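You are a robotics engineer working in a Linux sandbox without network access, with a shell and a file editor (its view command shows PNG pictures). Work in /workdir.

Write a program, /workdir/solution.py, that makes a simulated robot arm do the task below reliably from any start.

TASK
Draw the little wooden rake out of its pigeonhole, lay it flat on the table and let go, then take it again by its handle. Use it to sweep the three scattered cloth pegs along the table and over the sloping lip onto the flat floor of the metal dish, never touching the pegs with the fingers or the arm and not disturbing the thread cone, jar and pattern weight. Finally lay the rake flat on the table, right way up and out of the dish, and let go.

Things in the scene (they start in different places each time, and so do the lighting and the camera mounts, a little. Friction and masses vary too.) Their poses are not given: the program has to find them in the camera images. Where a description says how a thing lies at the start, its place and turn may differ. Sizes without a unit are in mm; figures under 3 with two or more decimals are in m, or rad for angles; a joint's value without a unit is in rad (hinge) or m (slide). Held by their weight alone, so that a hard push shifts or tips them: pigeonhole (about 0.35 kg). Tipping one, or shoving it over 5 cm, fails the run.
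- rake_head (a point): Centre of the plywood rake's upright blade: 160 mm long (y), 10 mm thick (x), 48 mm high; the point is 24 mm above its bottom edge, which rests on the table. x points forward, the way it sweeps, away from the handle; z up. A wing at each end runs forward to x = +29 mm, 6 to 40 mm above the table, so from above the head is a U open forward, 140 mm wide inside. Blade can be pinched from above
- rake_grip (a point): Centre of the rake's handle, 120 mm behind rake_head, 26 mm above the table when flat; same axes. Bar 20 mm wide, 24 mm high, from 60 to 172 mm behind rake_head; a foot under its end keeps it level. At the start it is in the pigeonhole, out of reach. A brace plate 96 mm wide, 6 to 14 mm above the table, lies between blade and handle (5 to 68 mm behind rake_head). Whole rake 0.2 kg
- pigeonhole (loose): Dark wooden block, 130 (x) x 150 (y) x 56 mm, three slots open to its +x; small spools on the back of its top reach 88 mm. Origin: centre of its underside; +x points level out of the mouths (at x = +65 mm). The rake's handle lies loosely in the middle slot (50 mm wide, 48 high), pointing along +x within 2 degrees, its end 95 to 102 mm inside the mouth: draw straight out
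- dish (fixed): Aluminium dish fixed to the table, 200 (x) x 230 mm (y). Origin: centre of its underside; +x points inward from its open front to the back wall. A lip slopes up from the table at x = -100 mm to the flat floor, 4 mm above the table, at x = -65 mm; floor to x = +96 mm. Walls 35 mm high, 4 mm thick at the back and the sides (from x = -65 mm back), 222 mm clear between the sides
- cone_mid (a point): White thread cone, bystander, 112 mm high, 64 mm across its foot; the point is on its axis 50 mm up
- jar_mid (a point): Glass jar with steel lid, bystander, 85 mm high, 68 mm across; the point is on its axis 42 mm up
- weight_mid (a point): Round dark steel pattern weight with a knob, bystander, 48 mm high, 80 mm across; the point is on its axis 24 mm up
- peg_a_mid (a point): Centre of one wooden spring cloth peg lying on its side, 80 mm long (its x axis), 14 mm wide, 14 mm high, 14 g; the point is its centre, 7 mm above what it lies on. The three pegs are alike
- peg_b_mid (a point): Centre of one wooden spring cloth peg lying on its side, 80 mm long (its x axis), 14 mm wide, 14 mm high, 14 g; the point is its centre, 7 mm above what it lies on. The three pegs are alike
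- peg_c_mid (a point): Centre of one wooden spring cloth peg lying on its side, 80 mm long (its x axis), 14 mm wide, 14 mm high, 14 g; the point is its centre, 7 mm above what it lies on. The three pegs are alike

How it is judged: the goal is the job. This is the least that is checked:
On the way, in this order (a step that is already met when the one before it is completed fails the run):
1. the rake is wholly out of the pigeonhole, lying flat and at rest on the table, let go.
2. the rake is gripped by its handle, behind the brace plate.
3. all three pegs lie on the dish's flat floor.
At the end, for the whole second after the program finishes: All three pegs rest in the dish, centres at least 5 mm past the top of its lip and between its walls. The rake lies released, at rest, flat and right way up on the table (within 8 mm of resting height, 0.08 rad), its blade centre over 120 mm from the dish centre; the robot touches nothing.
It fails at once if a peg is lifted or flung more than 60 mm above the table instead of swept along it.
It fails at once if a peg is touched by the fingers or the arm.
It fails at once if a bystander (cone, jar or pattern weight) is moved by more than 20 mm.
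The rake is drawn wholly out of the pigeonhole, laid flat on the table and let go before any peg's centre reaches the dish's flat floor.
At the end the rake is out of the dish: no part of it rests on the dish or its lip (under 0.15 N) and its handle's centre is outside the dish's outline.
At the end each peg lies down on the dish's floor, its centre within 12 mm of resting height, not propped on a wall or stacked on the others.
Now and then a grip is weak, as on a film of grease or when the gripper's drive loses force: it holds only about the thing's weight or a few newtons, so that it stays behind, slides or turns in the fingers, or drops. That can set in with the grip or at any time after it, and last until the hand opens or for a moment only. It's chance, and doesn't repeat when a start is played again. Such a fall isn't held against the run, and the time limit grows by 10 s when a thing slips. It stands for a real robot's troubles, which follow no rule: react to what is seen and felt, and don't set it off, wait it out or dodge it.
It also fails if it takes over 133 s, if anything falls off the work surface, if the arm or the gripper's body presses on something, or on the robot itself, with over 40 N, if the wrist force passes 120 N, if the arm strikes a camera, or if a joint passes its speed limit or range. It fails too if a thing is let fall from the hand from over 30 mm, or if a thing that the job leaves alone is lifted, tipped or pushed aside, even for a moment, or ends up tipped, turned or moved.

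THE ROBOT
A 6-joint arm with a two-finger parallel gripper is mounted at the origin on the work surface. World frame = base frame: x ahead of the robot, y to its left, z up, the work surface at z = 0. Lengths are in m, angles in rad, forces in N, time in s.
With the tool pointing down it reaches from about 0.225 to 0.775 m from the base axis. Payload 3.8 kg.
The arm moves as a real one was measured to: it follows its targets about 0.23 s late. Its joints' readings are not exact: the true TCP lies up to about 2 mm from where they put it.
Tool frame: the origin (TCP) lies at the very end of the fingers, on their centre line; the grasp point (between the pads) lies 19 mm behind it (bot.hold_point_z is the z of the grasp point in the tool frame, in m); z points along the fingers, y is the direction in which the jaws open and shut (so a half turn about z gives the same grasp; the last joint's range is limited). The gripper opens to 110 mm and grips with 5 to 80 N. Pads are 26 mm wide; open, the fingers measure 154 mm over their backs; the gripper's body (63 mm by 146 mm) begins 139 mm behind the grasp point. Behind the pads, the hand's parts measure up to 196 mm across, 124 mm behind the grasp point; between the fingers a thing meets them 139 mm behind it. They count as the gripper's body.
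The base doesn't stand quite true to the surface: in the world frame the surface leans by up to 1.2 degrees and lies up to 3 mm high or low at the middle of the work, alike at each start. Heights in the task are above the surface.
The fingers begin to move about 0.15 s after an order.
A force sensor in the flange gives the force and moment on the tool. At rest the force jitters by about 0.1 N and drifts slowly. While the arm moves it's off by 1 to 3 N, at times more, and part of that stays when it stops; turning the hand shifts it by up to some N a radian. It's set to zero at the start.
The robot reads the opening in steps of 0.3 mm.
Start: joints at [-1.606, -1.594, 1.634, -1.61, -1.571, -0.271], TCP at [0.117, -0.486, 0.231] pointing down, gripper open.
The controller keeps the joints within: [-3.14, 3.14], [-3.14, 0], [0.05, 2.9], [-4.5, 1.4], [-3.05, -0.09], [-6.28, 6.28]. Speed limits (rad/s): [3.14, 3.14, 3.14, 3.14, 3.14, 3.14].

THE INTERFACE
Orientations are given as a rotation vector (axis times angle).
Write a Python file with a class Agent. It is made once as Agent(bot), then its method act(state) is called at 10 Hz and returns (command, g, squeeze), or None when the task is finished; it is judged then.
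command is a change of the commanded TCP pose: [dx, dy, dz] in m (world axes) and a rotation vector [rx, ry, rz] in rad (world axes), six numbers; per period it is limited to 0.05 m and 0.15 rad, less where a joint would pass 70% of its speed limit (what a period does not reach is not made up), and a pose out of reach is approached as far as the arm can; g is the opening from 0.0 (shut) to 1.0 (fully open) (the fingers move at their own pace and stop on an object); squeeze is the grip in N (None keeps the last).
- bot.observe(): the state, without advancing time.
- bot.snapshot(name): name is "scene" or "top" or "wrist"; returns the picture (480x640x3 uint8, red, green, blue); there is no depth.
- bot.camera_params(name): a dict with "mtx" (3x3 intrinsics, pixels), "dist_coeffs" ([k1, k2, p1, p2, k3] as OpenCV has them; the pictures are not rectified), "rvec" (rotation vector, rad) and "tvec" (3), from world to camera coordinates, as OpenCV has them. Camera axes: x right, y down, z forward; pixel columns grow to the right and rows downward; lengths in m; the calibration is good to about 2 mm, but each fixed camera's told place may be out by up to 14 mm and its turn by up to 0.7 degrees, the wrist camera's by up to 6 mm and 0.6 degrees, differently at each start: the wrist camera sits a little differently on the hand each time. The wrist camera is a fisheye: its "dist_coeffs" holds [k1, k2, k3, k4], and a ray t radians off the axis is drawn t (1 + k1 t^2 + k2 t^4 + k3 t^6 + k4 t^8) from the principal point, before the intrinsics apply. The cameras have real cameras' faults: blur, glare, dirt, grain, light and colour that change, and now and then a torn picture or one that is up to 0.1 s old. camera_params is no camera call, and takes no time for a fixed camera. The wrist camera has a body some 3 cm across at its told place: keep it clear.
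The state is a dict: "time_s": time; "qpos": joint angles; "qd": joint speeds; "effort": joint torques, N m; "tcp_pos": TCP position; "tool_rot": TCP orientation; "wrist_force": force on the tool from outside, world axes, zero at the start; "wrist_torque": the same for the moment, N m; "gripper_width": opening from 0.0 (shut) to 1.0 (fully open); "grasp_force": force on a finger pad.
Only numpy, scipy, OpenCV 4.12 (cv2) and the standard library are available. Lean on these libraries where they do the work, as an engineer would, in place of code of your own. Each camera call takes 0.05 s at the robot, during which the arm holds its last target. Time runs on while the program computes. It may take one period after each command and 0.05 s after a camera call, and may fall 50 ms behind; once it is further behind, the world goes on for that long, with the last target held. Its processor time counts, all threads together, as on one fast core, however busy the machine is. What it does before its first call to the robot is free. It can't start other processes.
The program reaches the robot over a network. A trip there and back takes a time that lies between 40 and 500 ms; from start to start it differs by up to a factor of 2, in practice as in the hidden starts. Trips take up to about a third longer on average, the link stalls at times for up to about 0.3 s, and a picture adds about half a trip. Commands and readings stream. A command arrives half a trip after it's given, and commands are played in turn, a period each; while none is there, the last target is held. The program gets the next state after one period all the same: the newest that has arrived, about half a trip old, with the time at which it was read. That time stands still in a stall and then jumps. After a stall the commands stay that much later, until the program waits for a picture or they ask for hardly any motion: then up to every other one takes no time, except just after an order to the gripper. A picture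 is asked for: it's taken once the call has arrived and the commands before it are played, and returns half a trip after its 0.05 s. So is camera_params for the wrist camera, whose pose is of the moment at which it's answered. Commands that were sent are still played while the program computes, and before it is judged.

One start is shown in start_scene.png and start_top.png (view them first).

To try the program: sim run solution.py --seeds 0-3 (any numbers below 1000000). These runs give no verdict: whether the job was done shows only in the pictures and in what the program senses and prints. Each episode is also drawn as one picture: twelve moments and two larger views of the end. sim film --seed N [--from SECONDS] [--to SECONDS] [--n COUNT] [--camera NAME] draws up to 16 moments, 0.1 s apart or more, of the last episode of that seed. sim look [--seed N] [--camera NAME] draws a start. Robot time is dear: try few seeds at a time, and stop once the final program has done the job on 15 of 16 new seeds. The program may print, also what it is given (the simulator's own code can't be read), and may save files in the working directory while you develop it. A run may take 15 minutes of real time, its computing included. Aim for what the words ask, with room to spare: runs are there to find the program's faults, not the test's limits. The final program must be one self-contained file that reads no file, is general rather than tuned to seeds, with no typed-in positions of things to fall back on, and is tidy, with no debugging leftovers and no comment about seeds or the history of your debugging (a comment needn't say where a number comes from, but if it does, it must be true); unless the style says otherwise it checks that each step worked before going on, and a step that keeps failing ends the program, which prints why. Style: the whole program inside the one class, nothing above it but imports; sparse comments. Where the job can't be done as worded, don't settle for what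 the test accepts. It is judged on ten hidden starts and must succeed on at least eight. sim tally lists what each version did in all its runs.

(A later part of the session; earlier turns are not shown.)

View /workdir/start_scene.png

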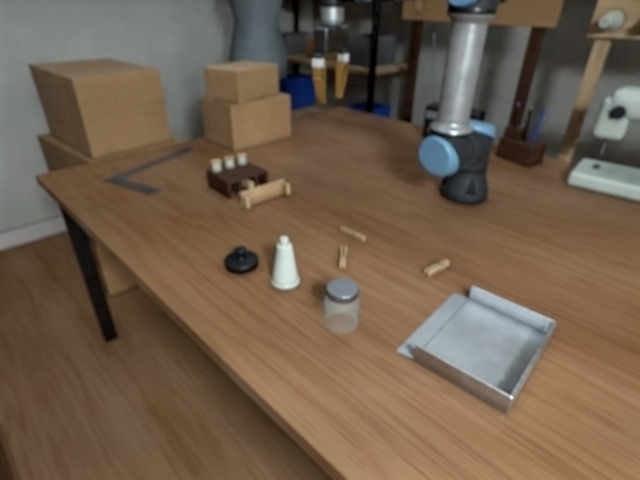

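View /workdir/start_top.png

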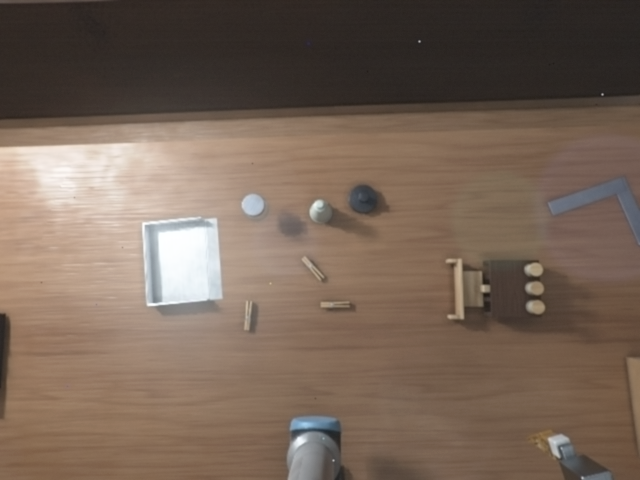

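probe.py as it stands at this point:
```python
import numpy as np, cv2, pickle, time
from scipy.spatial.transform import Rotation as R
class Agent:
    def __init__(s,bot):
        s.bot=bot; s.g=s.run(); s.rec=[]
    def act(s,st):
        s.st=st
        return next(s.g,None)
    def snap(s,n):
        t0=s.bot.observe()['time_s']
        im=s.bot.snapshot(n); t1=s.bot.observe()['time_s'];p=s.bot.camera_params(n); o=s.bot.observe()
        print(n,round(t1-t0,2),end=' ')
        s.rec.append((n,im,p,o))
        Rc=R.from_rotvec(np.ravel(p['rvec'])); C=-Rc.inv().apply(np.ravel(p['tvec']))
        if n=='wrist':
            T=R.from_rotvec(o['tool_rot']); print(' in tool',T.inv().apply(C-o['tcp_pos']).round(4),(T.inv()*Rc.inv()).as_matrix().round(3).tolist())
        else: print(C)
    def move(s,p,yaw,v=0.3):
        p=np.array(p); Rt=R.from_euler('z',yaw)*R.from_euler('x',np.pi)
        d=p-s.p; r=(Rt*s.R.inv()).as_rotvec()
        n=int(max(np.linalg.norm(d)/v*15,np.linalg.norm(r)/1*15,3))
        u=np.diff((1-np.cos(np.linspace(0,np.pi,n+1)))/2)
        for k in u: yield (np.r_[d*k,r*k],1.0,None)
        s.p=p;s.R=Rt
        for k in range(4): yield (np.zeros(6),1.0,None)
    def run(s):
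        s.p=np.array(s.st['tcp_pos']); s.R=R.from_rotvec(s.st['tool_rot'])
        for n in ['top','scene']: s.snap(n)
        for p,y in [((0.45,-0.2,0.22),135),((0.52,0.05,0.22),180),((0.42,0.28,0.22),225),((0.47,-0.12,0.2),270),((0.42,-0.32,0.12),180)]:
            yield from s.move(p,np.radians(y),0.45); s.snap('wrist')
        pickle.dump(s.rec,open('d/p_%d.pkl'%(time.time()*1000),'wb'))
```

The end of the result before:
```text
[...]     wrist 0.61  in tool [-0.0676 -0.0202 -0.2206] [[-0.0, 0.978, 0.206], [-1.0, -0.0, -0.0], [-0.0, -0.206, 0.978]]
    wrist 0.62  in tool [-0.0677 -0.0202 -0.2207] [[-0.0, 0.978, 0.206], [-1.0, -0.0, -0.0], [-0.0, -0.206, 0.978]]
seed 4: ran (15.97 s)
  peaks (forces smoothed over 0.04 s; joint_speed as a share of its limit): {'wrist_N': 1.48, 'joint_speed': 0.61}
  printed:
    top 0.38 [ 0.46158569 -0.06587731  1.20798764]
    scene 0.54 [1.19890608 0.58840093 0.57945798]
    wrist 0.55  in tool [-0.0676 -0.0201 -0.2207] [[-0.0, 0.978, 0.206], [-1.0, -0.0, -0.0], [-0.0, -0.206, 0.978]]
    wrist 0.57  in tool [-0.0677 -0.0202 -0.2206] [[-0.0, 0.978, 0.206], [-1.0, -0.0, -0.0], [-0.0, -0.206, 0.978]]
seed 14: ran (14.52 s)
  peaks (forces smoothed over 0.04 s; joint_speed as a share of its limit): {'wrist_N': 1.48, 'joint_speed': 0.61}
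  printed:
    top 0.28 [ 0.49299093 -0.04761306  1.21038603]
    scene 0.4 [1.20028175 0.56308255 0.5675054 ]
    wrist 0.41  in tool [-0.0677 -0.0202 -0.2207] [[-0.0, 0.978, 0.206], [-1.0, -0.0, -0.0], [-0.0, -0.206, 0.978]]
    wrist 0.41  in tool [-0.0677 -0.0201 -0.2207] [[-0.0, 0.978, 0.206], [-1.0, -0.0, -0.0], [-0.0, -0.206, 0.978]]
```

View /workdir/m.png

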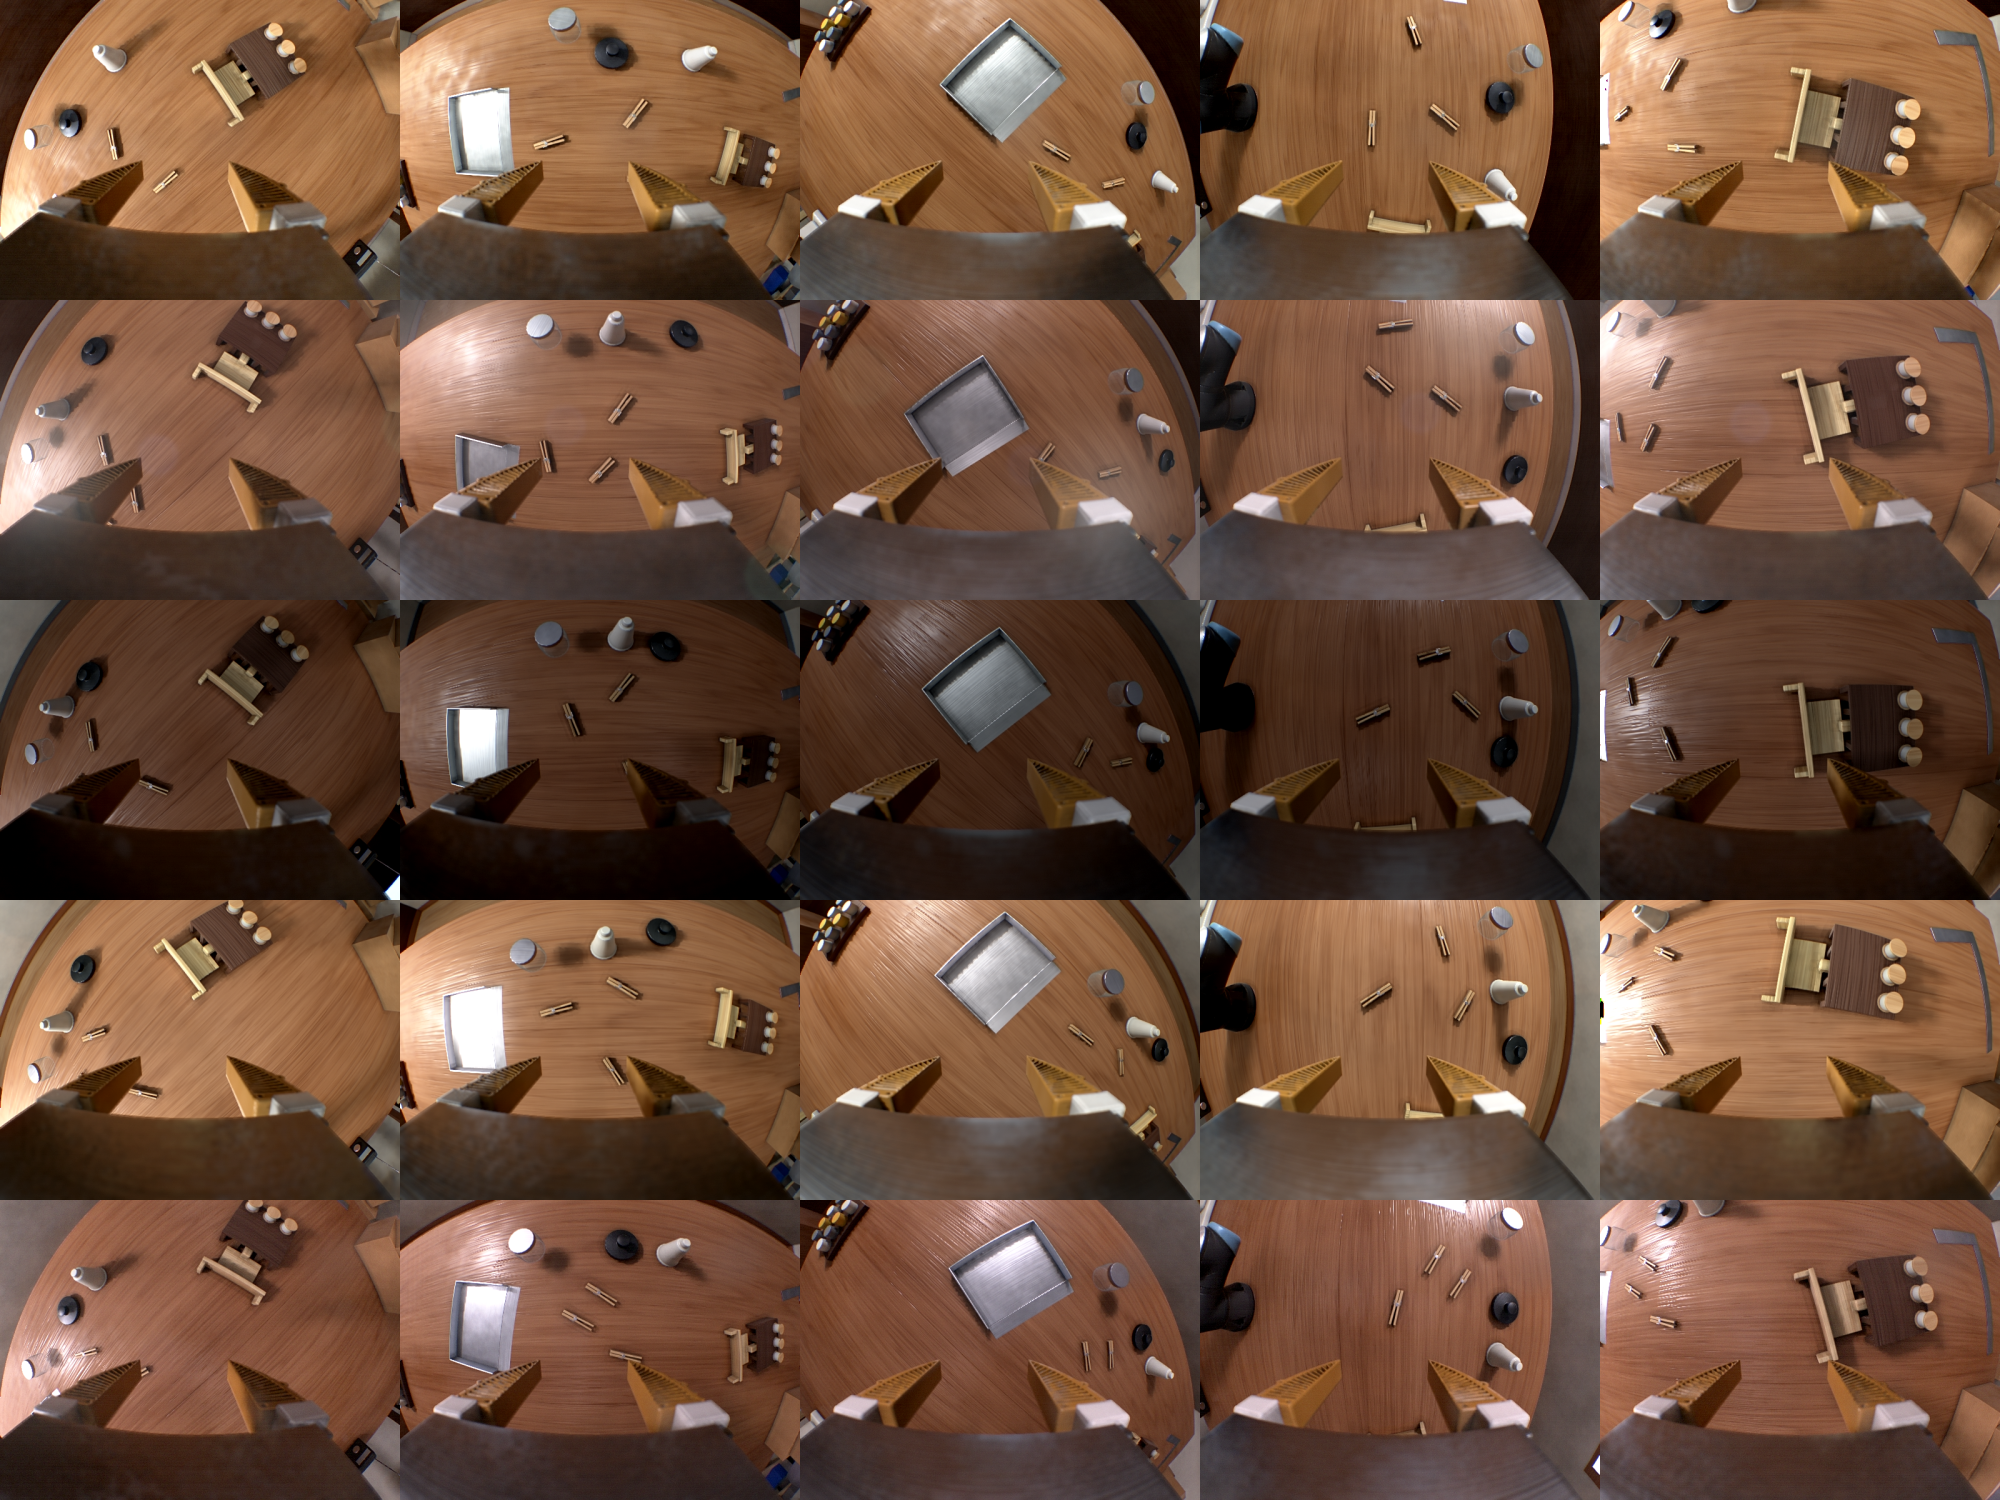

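```bash
cd /workdir; cat > p_cam.py <<'E'
    # ---- cameras ----

    def camera(self, view):
        return np.linalg.inv(self.table) @ view["tool"] @ self.mount

    def pixels(self, points):
        rays = points[:, :2] / np.maximum(points[:, 2:], 1e-3)
        return cv2.fisheye.distortPoints(rays[None], self.mtx, self.dist)[0]

    def make_view(self, picture, state):
        free = np.zeros(picture.shape[:2], np.uint8)
        free[1:335, 1:-1] = 1
        half = state["gripper_width"] * self.STROKE / 2
        for side in (-1, 1):
            finger = [(x, side * (half + y), z)
                      for wide, thick, z in ((.014, .010, .004), (.024, .036, -.10), (.026, .065, -.15))
                      for x in (-wide, wide) for y in (-.006, thick)]
            outline = self.pixels(self.apply(np.linalg.inv(self.mount), np.array(finger)))
            cv2.fillConvexPoly(free, cv2.convexHull(outline.astype(np.int32)), 0)
        log = np.log(picture.astype(np.float32) + 6)
        log -= np.median(log[20:250:4, 120:520:4], axis=(0, 1))
        return {"log": log, "inside": cv2.distanceTransform(free, cv2.DIST_L2, 3),
                "tool": self.rigid(state["tcp_pos"], state["tool_rot"])}

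    def rectify(self, view, z, area, step):
        """The view laid on the level plane z (columns along x, rows along y), and a weight per cell."""
        x0, x1, y0, y1 = area
        size = round((x1 - x0) / step), round((y1 - y0) / step)
        camera = self.camera(view)
        to_ray = np.linalg.inv(camera)[:3] @ [[step, 0, x0], [0, step, y0], [0, 0, z], [0, 0, 1]]
        maps = cv2.fisheye.initUndistortRectifyMap(self.mtx, self.dist, np.eye(3), np.linalg.inv(to_ray),
                                                   size, cv2.CV_32FC1)
        dx = x0 + step * np.arange(size[0]) - camera[0, 3]
        dy = y0 + step * np.arange(size[1]) - camera[1, 3]
        near = (.16 / (dx ** 2 + dy[:, None] ** 2 + (camera[2, 3] - z) ** 2)).astype(np.float32)
        inside = np.minimum(cv2.remap(view["inside"], *maps, cv2.INTER_LINEAR) / 12, 1)
        return cv2.remap(view["log"], *maps, cv2.INTER_LINEAR), inside * near * near * near

    def mosaic(self, views, z, area, step):
        layers = [self.rectify(view, z, area, step) for view in views]
        total = sum(weight for _, weight in layers) + 1e-3
        return sum(image * weight[..., None] for image, weight in layers) / total[..., None]

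    def on_table(self, view, rays):
        camera = self.camera(view)
        rays = rays @ camera[:3, :3].T
        return camera[:2, 3] - rays[:, :2] * camera[2, 3] / rays[:, 2:]

    def match_grain(self, views, reach):
        step, half = .002, 18
        grain, usable = [], []
        for view in views:
            image, weight = self.rectify(view, 0, self.WORK, step)
            grey = image.mean(axis=2)
            band = cv2.GaussianBlur(grey, None, .8) - cv2.GaussianBlur(grey, None, 4)
            bare = cv2.erode((np.abs(band) < .13).astype(np.uint8), np.ones((9, 9)))
            grain.append(np.clip(band, -.05, .05) * bare)
            usable.append(cv2.blur(((weight > .04) * bare).astype(np.float32), (2 * half, 2 * half)) > .93)
        matches, edge = [], half + reach
        for a, b in itertools.combinations(range(len(views)), 2):
            found = []
            for r, c in edge + 20 * np.argwhere((usable[a] & usable[b])[edge:-edge:20, edge:-edge:20]):
                score = cv2.matchTemplate(grain[b][r - edge:r + edge + 1, c - edge:c + edge + 1],
                                          grain[a][r - half:r + half + 1, c - half:c + half + 1],
                                          cv2.TM_CCOEFF_NORMED)
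                _, best, _, (u, v) = cv2.minMaxLoc(score)
                if best < .6 or min(u, v) == 0 or max(u, v) == 2 * reach:
                    continue
                p = score[v - 1:v + 2, u - 1:u + 2].astype(float)
                cross = (p[0, 2] + p[2, 0] - p[0, 0] - p[2, 2]) / 4
                sharp = np.array([[2 * best - p[1, 0] - p[1, 2], cross], [cross, 2 * best - p[0, 1] - p[2, 1]]])
                if np.linalg.eigvalsh(sharp)[0] > .002:
                    shift = np.linalg.solve(sharp, [p[1, 2] - p[1, 0], p[2, 1] - p[0, 1]]) / 2 + (u, v) - reach
                    found.append(((c, r), shift + (c, r), np.linalg.cholesky(sharp)))
            if found:
                cells_a, cells_b, sharpness = map(np.array, zip(*found))
                rays = [self.apply(np.linalg.inv(self.camera(views[k])),
                                   np.c_[cells * step + self.WORK[::2], np.zeros(len(cells))])
                        for k, cells in ((a, cells_a), (b, cells_b))]
                matches.append((views[a], rays[0], views[b], rays[1], sharpness))
        return matches

    def calibrate(self, views):
        """Find the table's plane and the camera's mounting error that make the wood grain agree in all views."""
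        spread = np.array([.003] * 3 + [.006] * 3 + [.002, .012, .012])

        def misfit(scaled):
            p = scaled * spread
            self.mount = self.told_mount @ self.rigid(p[:3], p[3:6])
            self.table = self.rigid((.5, 0, p[6]), (p[7], p[8], 0)) @ self.rigid((-.5, 0, 0))
            gaps = [np.einsum("ni,nij->nj", self.on_table(a, rays_a) - self.on_table(b, rays_b), sharpness)
                    for a, rays_a, b, rays_b, sharpness in matches]
            return np.concatenate([gap.ravel() / .0002 for gap in gaps] + [scaled])

        guess = np.zeros(9)
        for reach in (14, 4):
            matches = self.match_grain(views, reach)
            guess = optimize.least_squares(misfit, guess, loss="soft_l1", max_nfev=25, ftol=1e-4).x
            agreeing = np.sum(np.abs(misfit(guess)[:-9]).reshape(-1, 2).max(axis=1) < 2)
        return agreeing

E
cat > p_head.py <<'E'
import itertools

import cv2
import numpy as np
from scipy import ndimage, optimize
from scipy.spatial.transform import Rotation


class Agent:
    WORK = (.15, .90, -.72, .66)
    STROKE = .110
    @staticmethod
    def rigid(shift, turn=(0, 0, 0)):
        matrix = np.eye(4)
        matrix[:3, :3] = cv2.Rodrigues(np.array(turn, float))[0]
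        matrix[:3, 3] = shift
        return matrix

    @staticmethod
    def apply(matrix, points):
        return points @ matrix[:3, :3].T + matrix[:3, 3]

E
cat > off.py <<'E'
import pickle,time,os,numpy as np,cv2
np.set_printoptions(precision=4,suppress=True,linewidth=160)
exec(''.join(open(f).read() for f in ['p_head.py','p_cam.py','p_see.py'] if os.path.exists(f)))
def load(s):
    r=pickle.load(open(f'd/s{s}.pkl','rb'))[2:]
    a=Agent.__new__(Agent); p,o=r[0][2:]
    a.mtx=p['mtx'];a.dist=p['dist_coeffs'];a.table=np.eye(4)
    a.told_mount=a.mount=np.linalg.inv(a.rigid(p['tvec'],p['rvec'])@a.rigid(o['tcp_pos'],o['tool_rot']))
    V=[a.make_view(x[1],x[3]) for x in r]
    return a,V,r
E
cat > t2.py <<'E'
from off import *
cv2.setNumThreads(1)
out=[]
for s in (11,9,20,4,14):
  for k in (5,4):
    a,V,r=load(s);t=time.process_time()
    n=a.calibrate(V[:k]); e=np.linalg.inv(a.told_mount)@a.mount
    print(s,n,round(time.process_time()-t,2),e[:3,3]*1e3,np.degrees(cv2.Rodrigues(e[:3,:3])[0].ravel()),a.table[:3,2],a.apply(a.table,np.array([.5,0,0]))[2])
  out.append(np.vstack([np.clip(np.exp(a.mosaic(V[:4],z,a.WORK,.002))*[150,110,80],0,255).astype('u1')[...,::-1] for z in (.014,.085)]))
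m=(r[1][1]*(0.5+0.5*(V[1]['inside']>0))[...,None]).astype('u1')[...,::-1]
o=np.hstack(out);o=np.vstack([o,np.zeros((480,o.shape[1],3),'u1')]);o[-480:,:640]=m
cv2.imwrite('m.png',o)
E
python3 t2.py
```

View /workdir/m.png

```text
11 216 0.36 [-0.4304 -2.6548 -7.4957] [ 0.2646 -0.4925 -0.3251] [-0.0137 -0.0207  0.9997] -0.0012000010943152431
11 151 0.23 [-0.3303 -4.1318 -9.4169] [ 0.1562 -0.4914 -0.203 ] [-0.0148 -0.0146  0.9998] -0.001188369229763302
9 158 0.4 [-1.7243  0.8402 -2.7658] [-0.0774 -0.184  -0.2514] [-0.0121 -0.0211  0.9997] -0.0010770141756094127
9 132 0.26 [-1.1514 -1.6993 -5.323 ] [-0.2765 -0.2139 -0.0772] [-0.0129 -0.0143  0.9998] -0.0011506597515724658
20 144 0.29 [-0.5969  1.0898 -2.8801] [ 0.4956  0.1547 -0.0289] [-0.0157 -0.0205  0.9997] -0.0011656566167753245
20 91 0.2 [ 0.2514  0.2604 -4.1404] [0.475  0.0847 0.0742] [-0.0164 -0.0143  0.9998] -0.001284269874859894
4 74 0.29 [-0.4028  3.4919 -8.1378] [0.2601 0.024  0.3452] [-0.0095 -0.0381  0.9992] -0.002027343730500436
4 56 0.21 [  1.1973   1.5396 -13.7896] [ 0.1725 -0.0458  0.4374] [-0.0118 -0.0413  0.9991] -0.0019497113753260218
14 119 0.3 [-2.3837 -2.4988 -5.4338] [-0.0073  0.2575 -0.1874] [-0.0135 -0.0223  0.9997] -0.0011076721011205638
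14 68 0.2 [-2.5542 -3.2251 -5.1113] [-0.0595  0.276  -0.0907] [-0.0131 -0.0198  0.9997] -0.0010422287195795132
```

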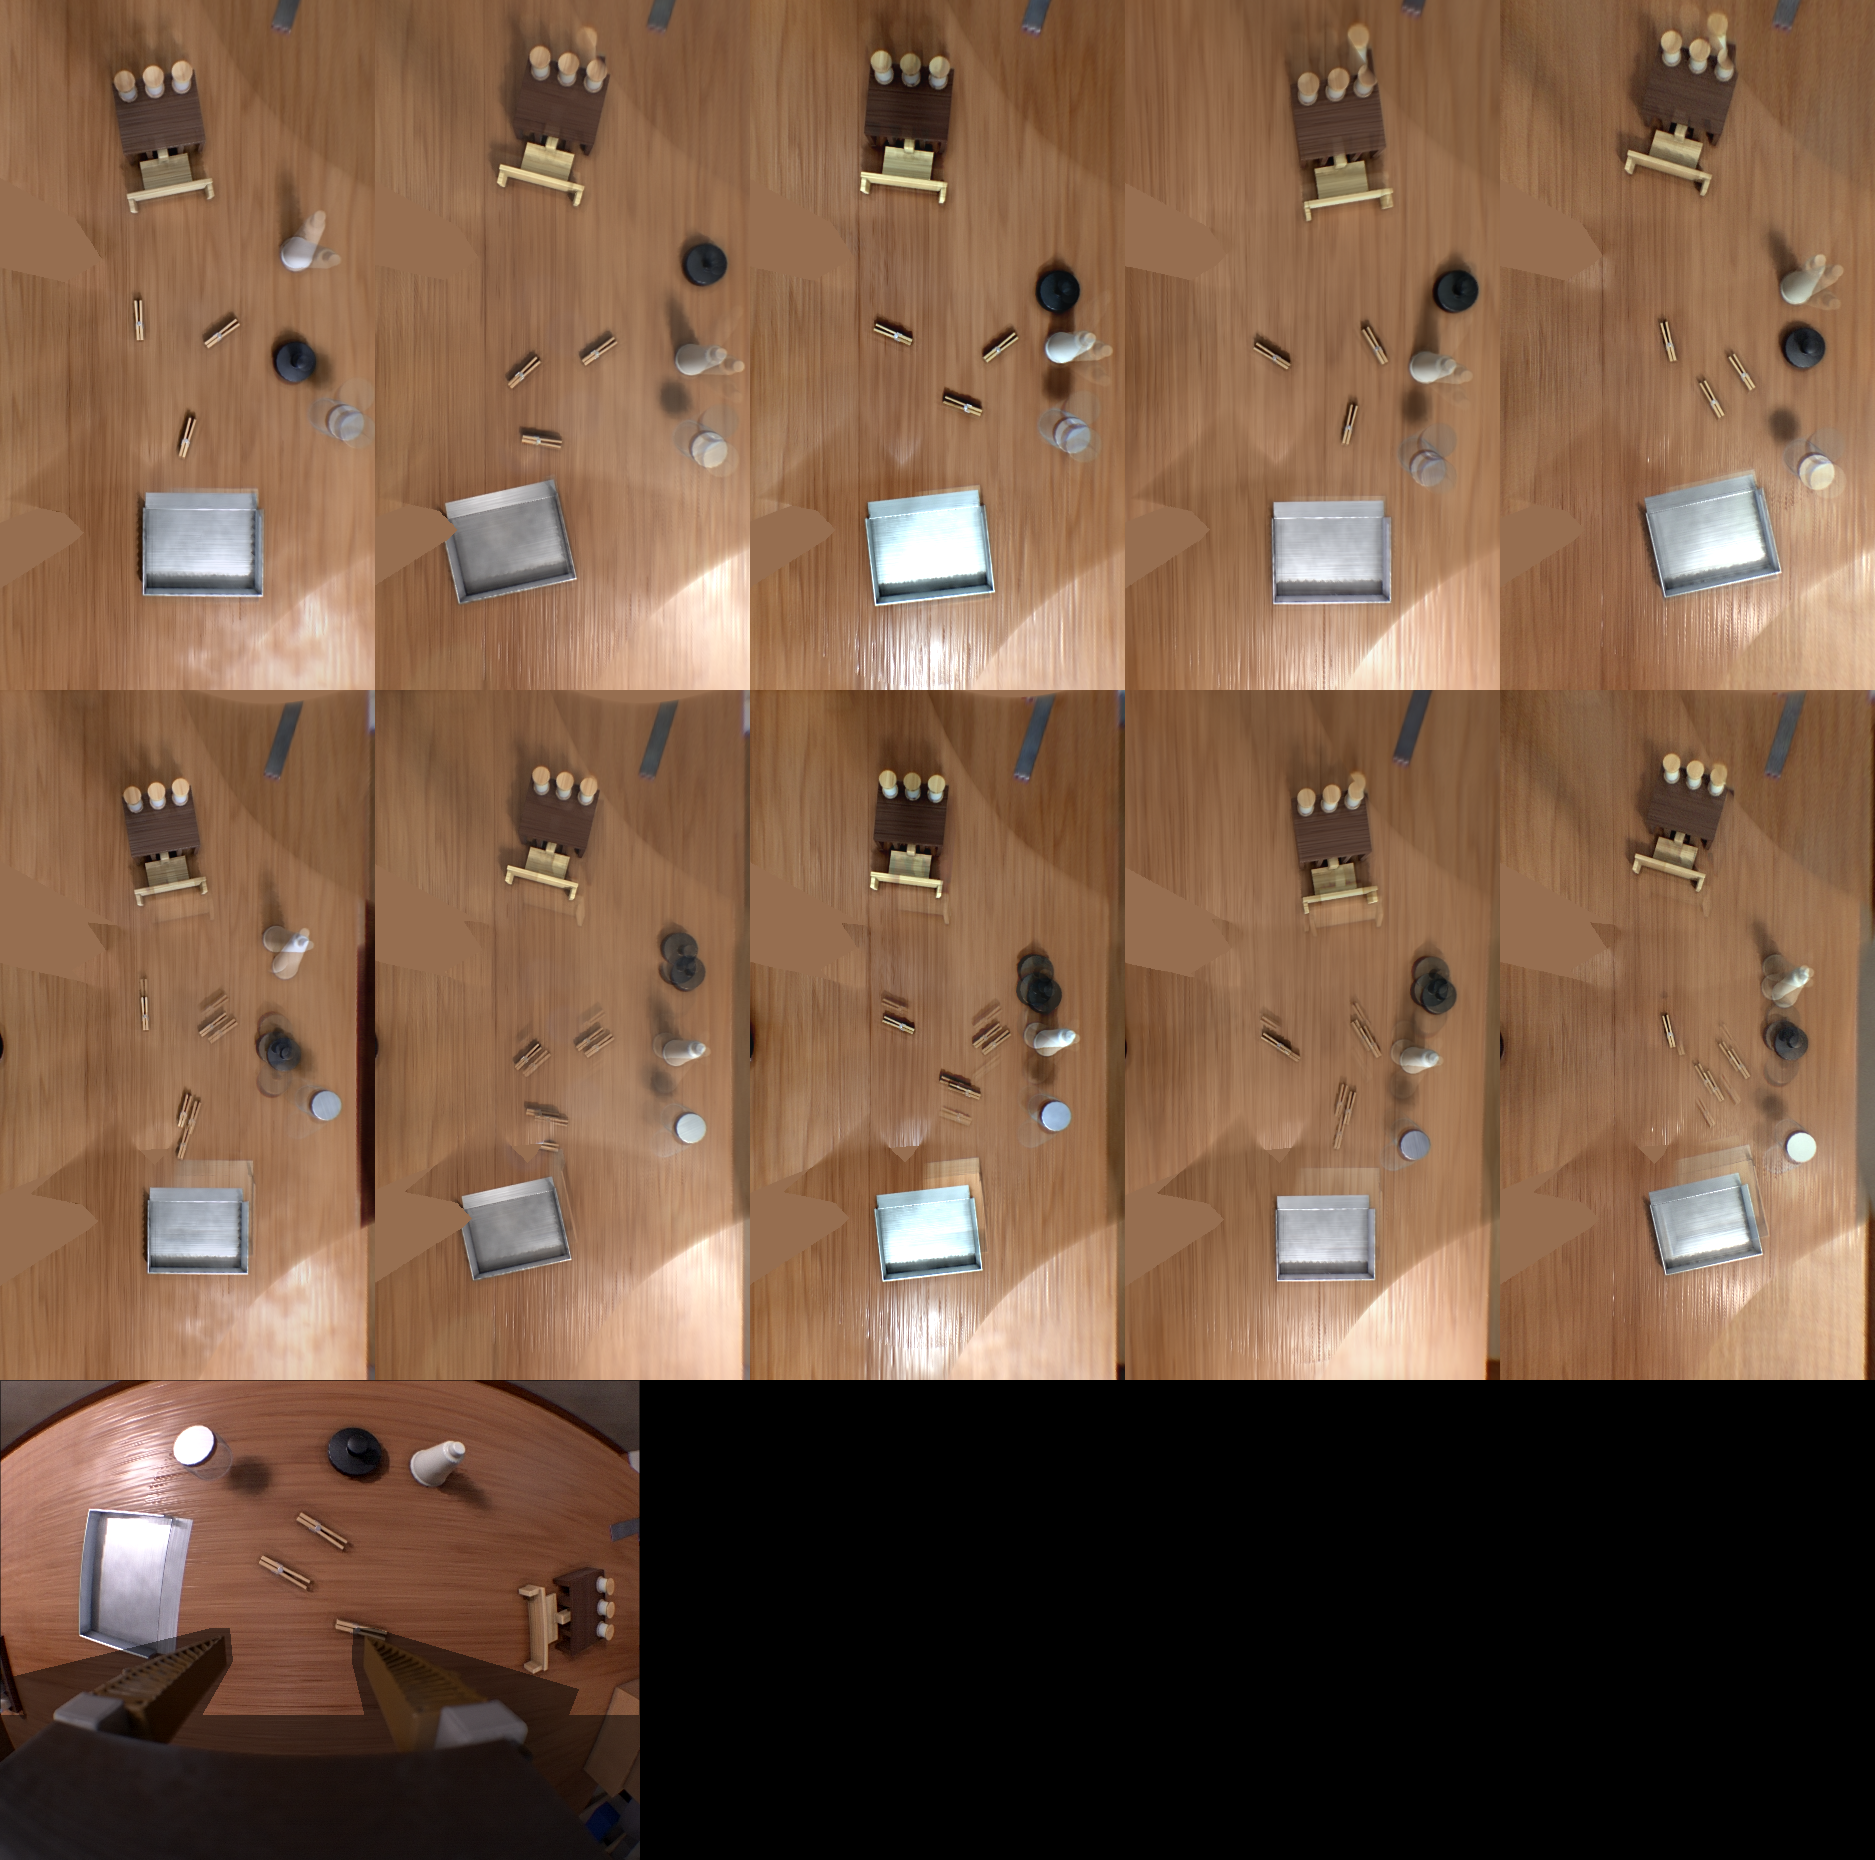

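```bash
cd /workdir; cat > t3.py <<'E'
from off import *
out=[]
for s in (11,9,20,4,14):
    a,V,r=load(s)
    if s==11: print([ (x[3]['tcp_pos'],np.abs(x[3]['qd']).max(),np.degrees(np.arctan2(v['tool'][1,0],v['tool'][0,0]))) for x,v in zip(r,V)])
    n=a.calibrate(V)
    im=np.clip(np.exp(a.mosaic(V,0,a.WORK,.002))*[100,80,60],0,255).astype('u1')[...,::-1].copy()
    idx=lambda v:[k for k in range(5) if V[k] is v][0]
    for A,ra,B,rb,sh in a.match_grain(V,6):
        p=a.on_table(A,ra);d=a.on_table(B,rb)-p
        print(s,idx(A),idx(B),len(d),np.median(d,0)*1e3,np.median(np.abs(d),0)*1e3,np.median(sh,0).ravel())
        for q,e in zip((p-a.WORK[::2])/.002,d/.002*10):
            cv2.line(im,tuple(q.astype(int)),tuple((q+e).astype(int)),(0,255,0));cv2.circle(im,tuple(q.astype(int)),2,(255,255,255))
    out.append(im)
cv2.imwrite('m.png',np.hstack(out))
E
python3 t3.py
```

View /workdir/m.png

```text
[(array([ 0.45, -0.2 ,  0.22]), np.float64(0.00035200657568027263), np.float64(134.99920719901846)), (array([0.52, 0.05, 0.22]), np.float64(0.0008462589033230317), np.float64(179.99518720544893)), (array([0.42, 0.28, 0.22]), np.float64(0.0010609315714316869), np.float64(-135.00264487488633)), (array([ 0.47  , -0.1199,  0.2   ]), np.float64(0.0016359274756832546), np.float64(-90.00322741629698)), (array([ 0.42, -0.32,  0.12]), np.float64(0.000621529793894363), np.float64(-179.99862473794698))]
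11 0 1 42 [ 0.0581 -1.6942] [0.1155 1.8266] [ 0.6698  0.     -0.0015  0.0789]
11 0 2 3 [2.7747 0.0234] [2.7747 0.0757] [0.5166 0.     0.0191 0.0616]
11 0 3 17 [ 0.4949 -2.4108] [0.4949 2.4108] [ 0.6388  0.     -0.0115  0.0683]
11 0 4 47 [-0.1142 -1.7122] [0.363  1.9006] [ 0.7014  0.     -0.0076  0.0784]
11 1 2 31 [0.0296 0.9904] [0.1252 1.5552] [0.6603 0.     0.0117 0.061 ]
11 1 3 47 [ 0.0143 -1.3921] [0.0956 1.3921] [0.6876 0.     0.0059 0.0795]
11 1 4 41 [ 0.023  -0.6123] [0.3425 1.7485] [ 0.669   0.     -0.0031  0.0802]
11 2 3 26 [-0.0246 -2.5436] [0.1345 2.5436] [0.6852 0.     0.0105 0.0644]
11 2 4 3 [ 0.2146 -2.9219] [0.5307 6.5879] [0.6026 0.     0.001  0.0681]
11 3 4 24 [ 1.0576 -0.2554] [1.1083 1.3445] [ 0.631   0.     -0.0007  0.071 ]
9 0 1 43 [ 0.0757 -2.0547] [0.2881 2.3338] [0.6606 0.     0.0019 0.0649]
9 0 2 5 [ 0.8979 -0.021 ] [0.8979 0.7225] [0.4695 0.     0.0028 0.0734]
9 0 3 23 [ 0.1007 -2.0911] [0.2965 3.8499] [ 0.5951  0.     -0.0001  0.0686]
9 0 4 56 [-0.0592 -1.6897] [0.4795 1.7952] [ 0.6641  0.     -0.0043  0.0699]
9 1 2 33 [-0.0376 -0.6943] [0.2791 1.3598] [0.669  0.     0.0072 0.0638]
9 1 3 38 [ 0.0648 -1.4006] [0.158  1.6881] [0.7092 0.     0.0046 0.0773]
9 1 4 36 [-0.2689 -0.4886] [0.6255 2.042 ] [ 0.6441  0.     -0.0012  0.0612]
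9 2 3 19 [-0.0782 -3.422 ] [0.1852 3.6374] [0.7204 0.     0.0041 0.0674]
9 2 4 5 [ 2.2975 -1.7059] [2.2975 1.7059] [0.5424 0.     0.0035 0.0575]
9 3 4 23 [0.4282 2.0291] [0.9101 3.0995] [ 0.6563  0.     -0.0041  0.0648]
20 0 1 35 [-0.0334 -1.3692] [0.1602 1.9063] [0.6502 0.     0.0026 0.0574]
20 0 3 4 [ 0.278  -0.5874] [0.2893 3.378 ] [0.6869 0.     0.0027 0.0869]
20 0 4 36 [-0.0115 -1.0281] [0.248  1.2593] [ 0.7059  0.     -0.0025  0.068 ]
20 1 2 18 [0.0456 1.7603] [0.1124 1.8317] [0.6653 0.     0.0068 0.068 ]
20 1 3 20 [-0.1404 -1.3899] [0.1737 1.9406] [0.7071 0.     0.0062 0.0707]
20 1 4 33 [-0.0386 -1.2786] [0.2279 1.3164] [ 0.6952  0.     -0.0004  0.0652]
20 2 3 8 [-0.21   -3.0657] [0.21   3.0657] [0.6562 0.     0.0084 0.0831]
20 3 4 8 [-0.0942  0.1876] [0.8632 1.168 ] [ 0.6633  0.     -0.0004  0.0705]
4 0 1 15 [ 0.5017 -3.3437] [0.5017 3.3437] [0.6235 0.     0.0084 0.0548]
4 0 3 23 [ 0.0137 -2.6854] [0.1024 2.6854] [0.7382 0.     0.0018 0.0661]
4 0 4 31 [ 0.1993 -0.5123] [0.835  1.5782] [ 0.6973  0.     -0.0017  0.061 ]
4 1 2 9 [-0.2221 -4.3858] [0.4747 4.3858] [0.6645 0.     0.021  0.0597]
4 1 3 28 [-0.054  -2.7174] [0.1599 2.7174] [0.7179 0.     0.0079 0.0571]
4 1 4 14 [-0.1781  0.9084] [0.3644 1.5431] [0.6904 0.     0.0092 0.0528]
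4 2 3 5 [ 0.4943 -5.9664] [0.4943 5.9664] [ 0.7748  0.     -0.0006  0.0684]
4 3 4 11 [1.0191 4.1006] [1.0191 4.4185] [0.6379 0.     0.0022 0.0683]
14 0 1 40 [-0.0505 -1.1197] [0.2021 2.1233] [0.641  0.     0.0032 0.0807]
14 0 3 14 [ 0.2863 -1.6023] [0.3765 2.0751] [ 0.7044  0.     -0.0009  0.0755]
14 0 4 34 [-0.1871 -2.1566] [0.4334 2.2028] [ 0.6671  0.     -0.0004  0.0772]
14 1 2 9 [ 0.305 -3.075] [0.305 3.075] [0.6413 0.     0.0135 0.097 ]
14 1 3 20 [ 0.0303 -1.0574] [0.1236 2.898 ] [0.6704 0.     0.0042 0.0735]
14 1 4 30 [-0.0127 -0.748 ] [0.2491 2.925 ] [0.635  0.     0.0014 0.0744]
14 2 3 6 [-0.3875 -1.0948] [0.3875 1.4738] [0.5726 0.     0.0021 0.0839]
14 2 4 4 [ 2.2081 -6.4574] [2.2081 6.4574] [0.5461 0.     0.0112 0.0918]
14 3 4 9 [ 1.2672 -2.3556] [1.7221 2.7125] [ 0.7075  0.     -0.0042  0.0653]
```

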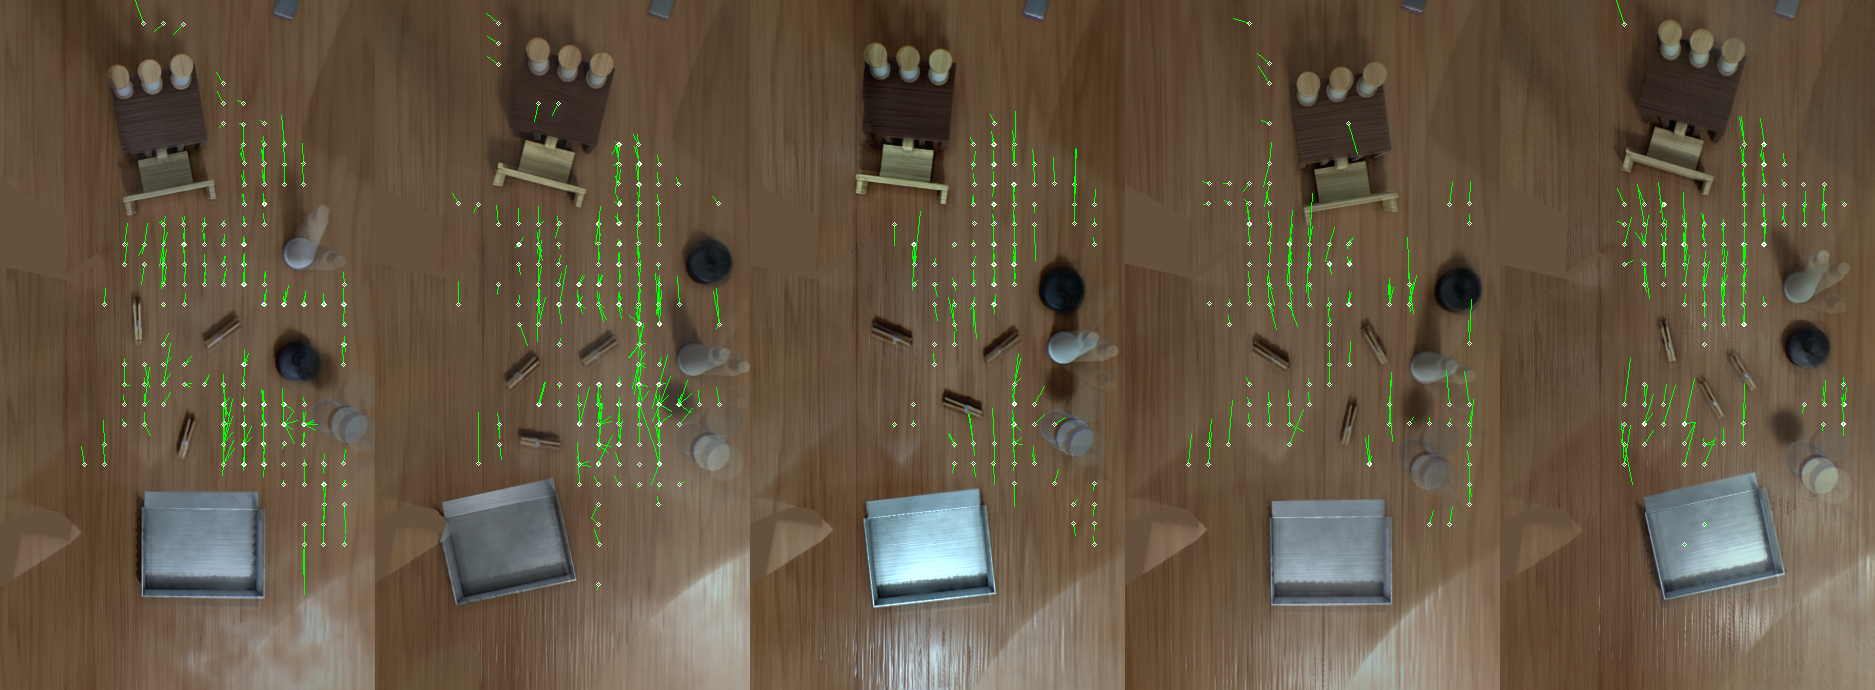

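```bash
cd /workdir; python3 - <<'E'
s=open('p_cam.py').read()
i=s.index("    def calibrate")
s=s[:i].replace('view["tool"] @ self.mount','view["tool"] @ view["slack"] @ self.mount').replace('state["tool_rot"])}','state["tool_rot"]), "slack": np.eye(4)}')+'''    def calibrate(self, views, sf=0, sk=0, sr=.001):
        """Find the table's plane and the camera's mounting error that make the wood grain agree in all views."""
        spread = np.array([.003] * 3 + [.006] * 3 + [.002, .012, .012] + ([.0007] * 3 + [sr] * 3) * len(views)+[sf,sf*300,sf*300,sk])
        K,D=self.mtx.copy(),self.dist.copy()
        def misfit(scaled):
            p = scaled * spread
            self.mount = self.told_mount @ self.rigid(p[:3], p[3:6])
            self.table = self.rigid((.5, 0, p[6]), (p[7], p[8], 0)) @ self.rigid((-.5, 0, 0))
            for view, slack in zip(views, p[9:-4].reshape(-1, 2, 3)):
                view["slack"] = self.rigid(*slack)
            self.mtx=K.copy();self.mtx[:2,:2]*=1+p[-4];self.mtx[:2,2]+=p[-3:-1];self.dist=D+[p[-1],0,0,0]
            f=lambda q:np.c_[cv2.fisheye.undistortPoints(q[None],self.mtx,self.dist)[0],np.ones(len(q))]
            gaps = [np.einsum("ni,nij->nj", self.on_table(a, f(rays_a)) - self.on_table(b, f(rays_b)), sharpness)
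                    for a, rays_a, b, rays_b, sharpness in matches]
            return np.concatenate([gap.ravel() / .0002 for gap in gaps] + [scaled])

        guess = np.zeros(len(spread))
        for reach in (14, 4):
            matches = [(a,self.pixels(ra),b,self.pixels(rb),s) for a,ra,b,rb,s in self.match_grain(views, reach)]
            r = optimize.least_squares(misfit, guess, loss="soft_l1", max_nfev=25, ftol=1e-4);guess=r.x
            e=np.abs(misfit(guess)[:-len(guess)]).reshape(-1, 2)
            agreeing = np.sum(e.max(axis=1) < 2)
        print('   med',np.median(e,0),'cost %.0f'%r.cost,(guess*spread)[-4:],'sd',(np.sqrt(np.diag(np.linalg.inv(r.jac.T@r.jac)))*spread)[7:9],guess[9:-4].std())
        return agreeing

'''
open('p_cam.py','w').write(s)
E
cat > t2.py <<'E'
from off import *
cv2.setNumThreads(1)
for kw in ({},dict(sf=.005,sk=.005),dict(sf=.005,sk=.005,sr=.002)):
  for s in (11,9,20,4,14):
    a,V,r=load(s);t=time.process_time()
    n=a.calibrate(V,**kw); e=np.linalg.inv(a.told_mount)@a.mount
    print(s,n,round(time.process_time()-t,2),e[:3,3]*1e3,np.degrees(cv2.Rodrigues(e[:3,:3])[0].ravel()),a.table[:2,2],a.apply(a.table,np.array([.5,0,0]))[2:])
E
OMP_NUM_THREADS=1 python3 t2.py
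python3 - <<'E'
s=open('/workdir/probe.py').read()
i=s.index("    def run(s):")
s=s[:i].replace("1.0,None","0.0,None")+'''    def run(s):
        s.p=np.array(s.st['tcp_pos']); s.R=R.from_rotvec(s.st['tool_rot'])
        for x,y in [(0.38,-0.2),(0.58,-0.2),(0.60,0.2),(0.36,0.2)]:
            yield from s.move((x,y,0.05 if s.p[2]<.1 else .15),np.radians(270),0.3)
            yield from s.move((x,y,0.012),np.radians(270),0.2)
            for k in range(6): yield (np.zeros(6),0.,None)
            f0=s.st['wrist_force'][2]; log=[]
            while s.st['wrist_force'][2]-f0<2.5 and s.p[2]>-.015:
                s.p[2]-=.0003; yield (np.array([0,0,-.0003,0,0,0]),0.,None); log.append((s.st['tcp_pos'][2]*1e3,s.st['wrist_force'][2]-f0))
            for k in range(6):
                s.p[2]+=.002; yield (np.array([0,0,.002,0,0,0]),0.,None); log.append((s.st['tcp_pos'][2]*1e3,s.st['wrist_force'][2]-f0))
            print(x,y,np.round(log[-10:],1).tolist())
            yield from s.move((x,y,0.05),np.radians(270),0.2)
'''
open('/workdir/touch.py','w').write(s)
E
sim run touch.py --seeds 11
```

```text
   med [0.2794 0.3674] cost 126 [0. 0. 0. 0.] sd [0.0017 0.0026] 1.0871154246151868
11 274 0.8 [-0.1163 -4.2821 -8.4624] [ 0.131  -0.5134 -0.2526] [-0.0153 -0.0101] [-0.0012]
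   med [0.7373 0.6108] cost 289 [0. 0. 0. 0.] sd [0.0023 0.0043] 1.793205345608319
9 220 0.67 [-1.2481 -1.2621 -1.8951] [-0.2426 -0.1723 -0.1921] [-0.0198 -0.0178] [-0.0006]
   med [0.5574 0.5047] cost 105 [0. 0. 0. 0.] sd [0.0025 0.0047] 0.9093765206670095
20 159 0.5 [ 0.2864  0.1422 -4.0508] [0.4472 0.0904 0.0708] [-0.0208 -0.0131] [-0.0013]
   med [0.5483 0.5547] cost 87 [0. 0. 0. 0.] sd [0.0047 0.0039] 1.695409656968168
4 117 0.64 [ 0.468   1.2992 -7.3185] [0.1845 0.0037 0.2989] [-0.0126 -0.0179] [-0.0017]
   med [0.4222 0.8167] cost 147 [0. 0. 0. 0.] sd [0.0028 0.0041] 1.4469898920987199
14 154 0.66 [-1.7458 -4.0776 -2.9795] [-0.1734  0.1436 -0.1784] [-0.0025 -0.0095] [-0.0007]
   med [0.3004 0.3836] cost 122 [-0.0012  1.1195 -0.5278  0.0015] sd [0.0019 0.0028] 0.9151561445833726
11 272 0.75 [ 0.0302 -4.3039 -7.7621] [ 0.2379 -0.3074 -0.2303] [-0.0135 -0.0105] [-0.0011]
   med [0.6664 0.6578] cost 266 [-0.0019  0.2999 -1.5606  0.0013] sd [0.0026 0.0046] 1.5905453894147739
9 208 0.71 [-0.7288 -2.0322 -1.1399] [-0.027  -0.1686 -0.1632] [-0.0158 -0.0151] [-0.0003]
   med [0.4435 0.4677] cost 100 [-0.0088  0.4093  0.6894  0.007 ] sd [0.0028 0.0056] 0.852425075607396
20 156 0.53 [ 0.4994  1.2777 -0.8849] [0.4721 0.1415 0.0902] [-0.016 -0.012] [-0.0005]
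   med [0.5038 0.5217] cost 87 [-0.0019 -0.671  -0.8636  0.0003] sd [0.0046 0.0041] 1.5614523412517087
4 117 0.63 [ 0.6314  1.1034 -6.5344] [ 0.3341 -0.1441  0.2757] [-0.0144 -0.0191] [-0.0016]
   med [0.4223 0.7729] cost 137 [-0.0009  2.4255 -0.38    0.0016] sd [0.0028 0.0042] 1.3685520695741045
14 154 0.61 [-1.6789 -3.9069 -3.1015] [-0.0573  0.6169 -0.087 ] [-0.0024 -0.0099] [-0.0008]
   med [0.2982 0.3685] cost 121 [-0.0013  1.1876 -0.111   0.002 ] sd [0.0021 0.0031] 0.5596864249410429
11 272 0.66 [-0.0225 -4.1247 -7.614 ] [ 0.1794 -0.291  -0.2534] [-0.0136 -0.0101] [-0.0011]
   med [0.6693 0.573 ] cost 266 [-0.0054  0.2401 -0.5676  0.0048] sd [0.0029 0.0048] 2.0036443832343434
9 216 0.72 [-1.8297 -0.4265 -0.2434] [-0.0423 -0.036  -0.4612] [-0.0262 -0.0145] [-0.]
   med [0.4233 0.4579] cost 90 [-0.0063  0.8133  1.348   0.0062] sd [0.0031 0.005 ] 0.7136411545538693
20 159 0.6 [ 0.9186  1.013  -1.619 ] [0.3203 0.1438 0.096 ] [-0.0145 -0.0113] [-0.0008]
   med [0.5269 0.553 ] cost 79 [-0.0013 -0.1584 -0.7867  0.0013] sd [0.0048 0.0045] 0.9890201922977255
4 119 0.57 [ 0.8072  1.2891 -6.8697] [ 0.3379 -0.0648  0.2842] [-0.0128 -0.0175] [-0.0017]
   med [0.4125 0.7617] cost 132 [-0.0013  2.8687 -0.0898  0.0026] sd [0.003  0.0045] 0.8898317241355392
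14 156 0.62 [-1.5064 -4.0302 -3.0358] [-0.1458  0.6769 -0.1294] [ 0.0013 -0.0072] [-0.0008]
seed 11: ran (47.35 s)
  peaks (forces smoothed over 0.04 s; joint_speed as a share of its limit): {'wrist_N': 17.34, 'joint_speed': 0.25}
  printed:
    0.38 -0.2 [[-7.8, -0.9], [-8.1, -0.9], [-8.3, 0.2], [-8.5, 2.7], [-8.8, 6.4], [-9.0, 9.9], [-9.1, 13.8], [-9.2, 16.0], [-8.8, 7.8], [-7.9, -0.6]]
    0.58 -0.2 [[-4.4, 0.5], [-4.8, 0.3], [-5.0, 1.4], [-5.2, 3.3], [-5.4, 5.5], [-5.5, 8.2], [-5.7, 10.8], [-5.8, 11.9], [-5.4, 6.0], [-4.5, 0.2]]
    0.6 0.2 [[-0.3, -0.7], [-0.6, 0.1], [-0.8, 0.8], [-1.0, 2.7], [-1.2, 5.1], [-1.3, 7.2], [-1.5, 9.6], [-1.6, 10.7], [-1.2, 4.6], [-0.3, -1.2]]
    0.36 0.2 [[-4.2, -0.2], [-4.5, 0.3], [-4.8, 1.2], [-5.0, 3.7], [-5.2, 6.4], [-5.4, 10.2], [-5.6, 13.5], [-5.7, 15.4], [-5.2, 7.1], [-4.3, -0.8]]
seed 11 drawn, picture: /workdir/pics/film_7_11.png
1 run
```

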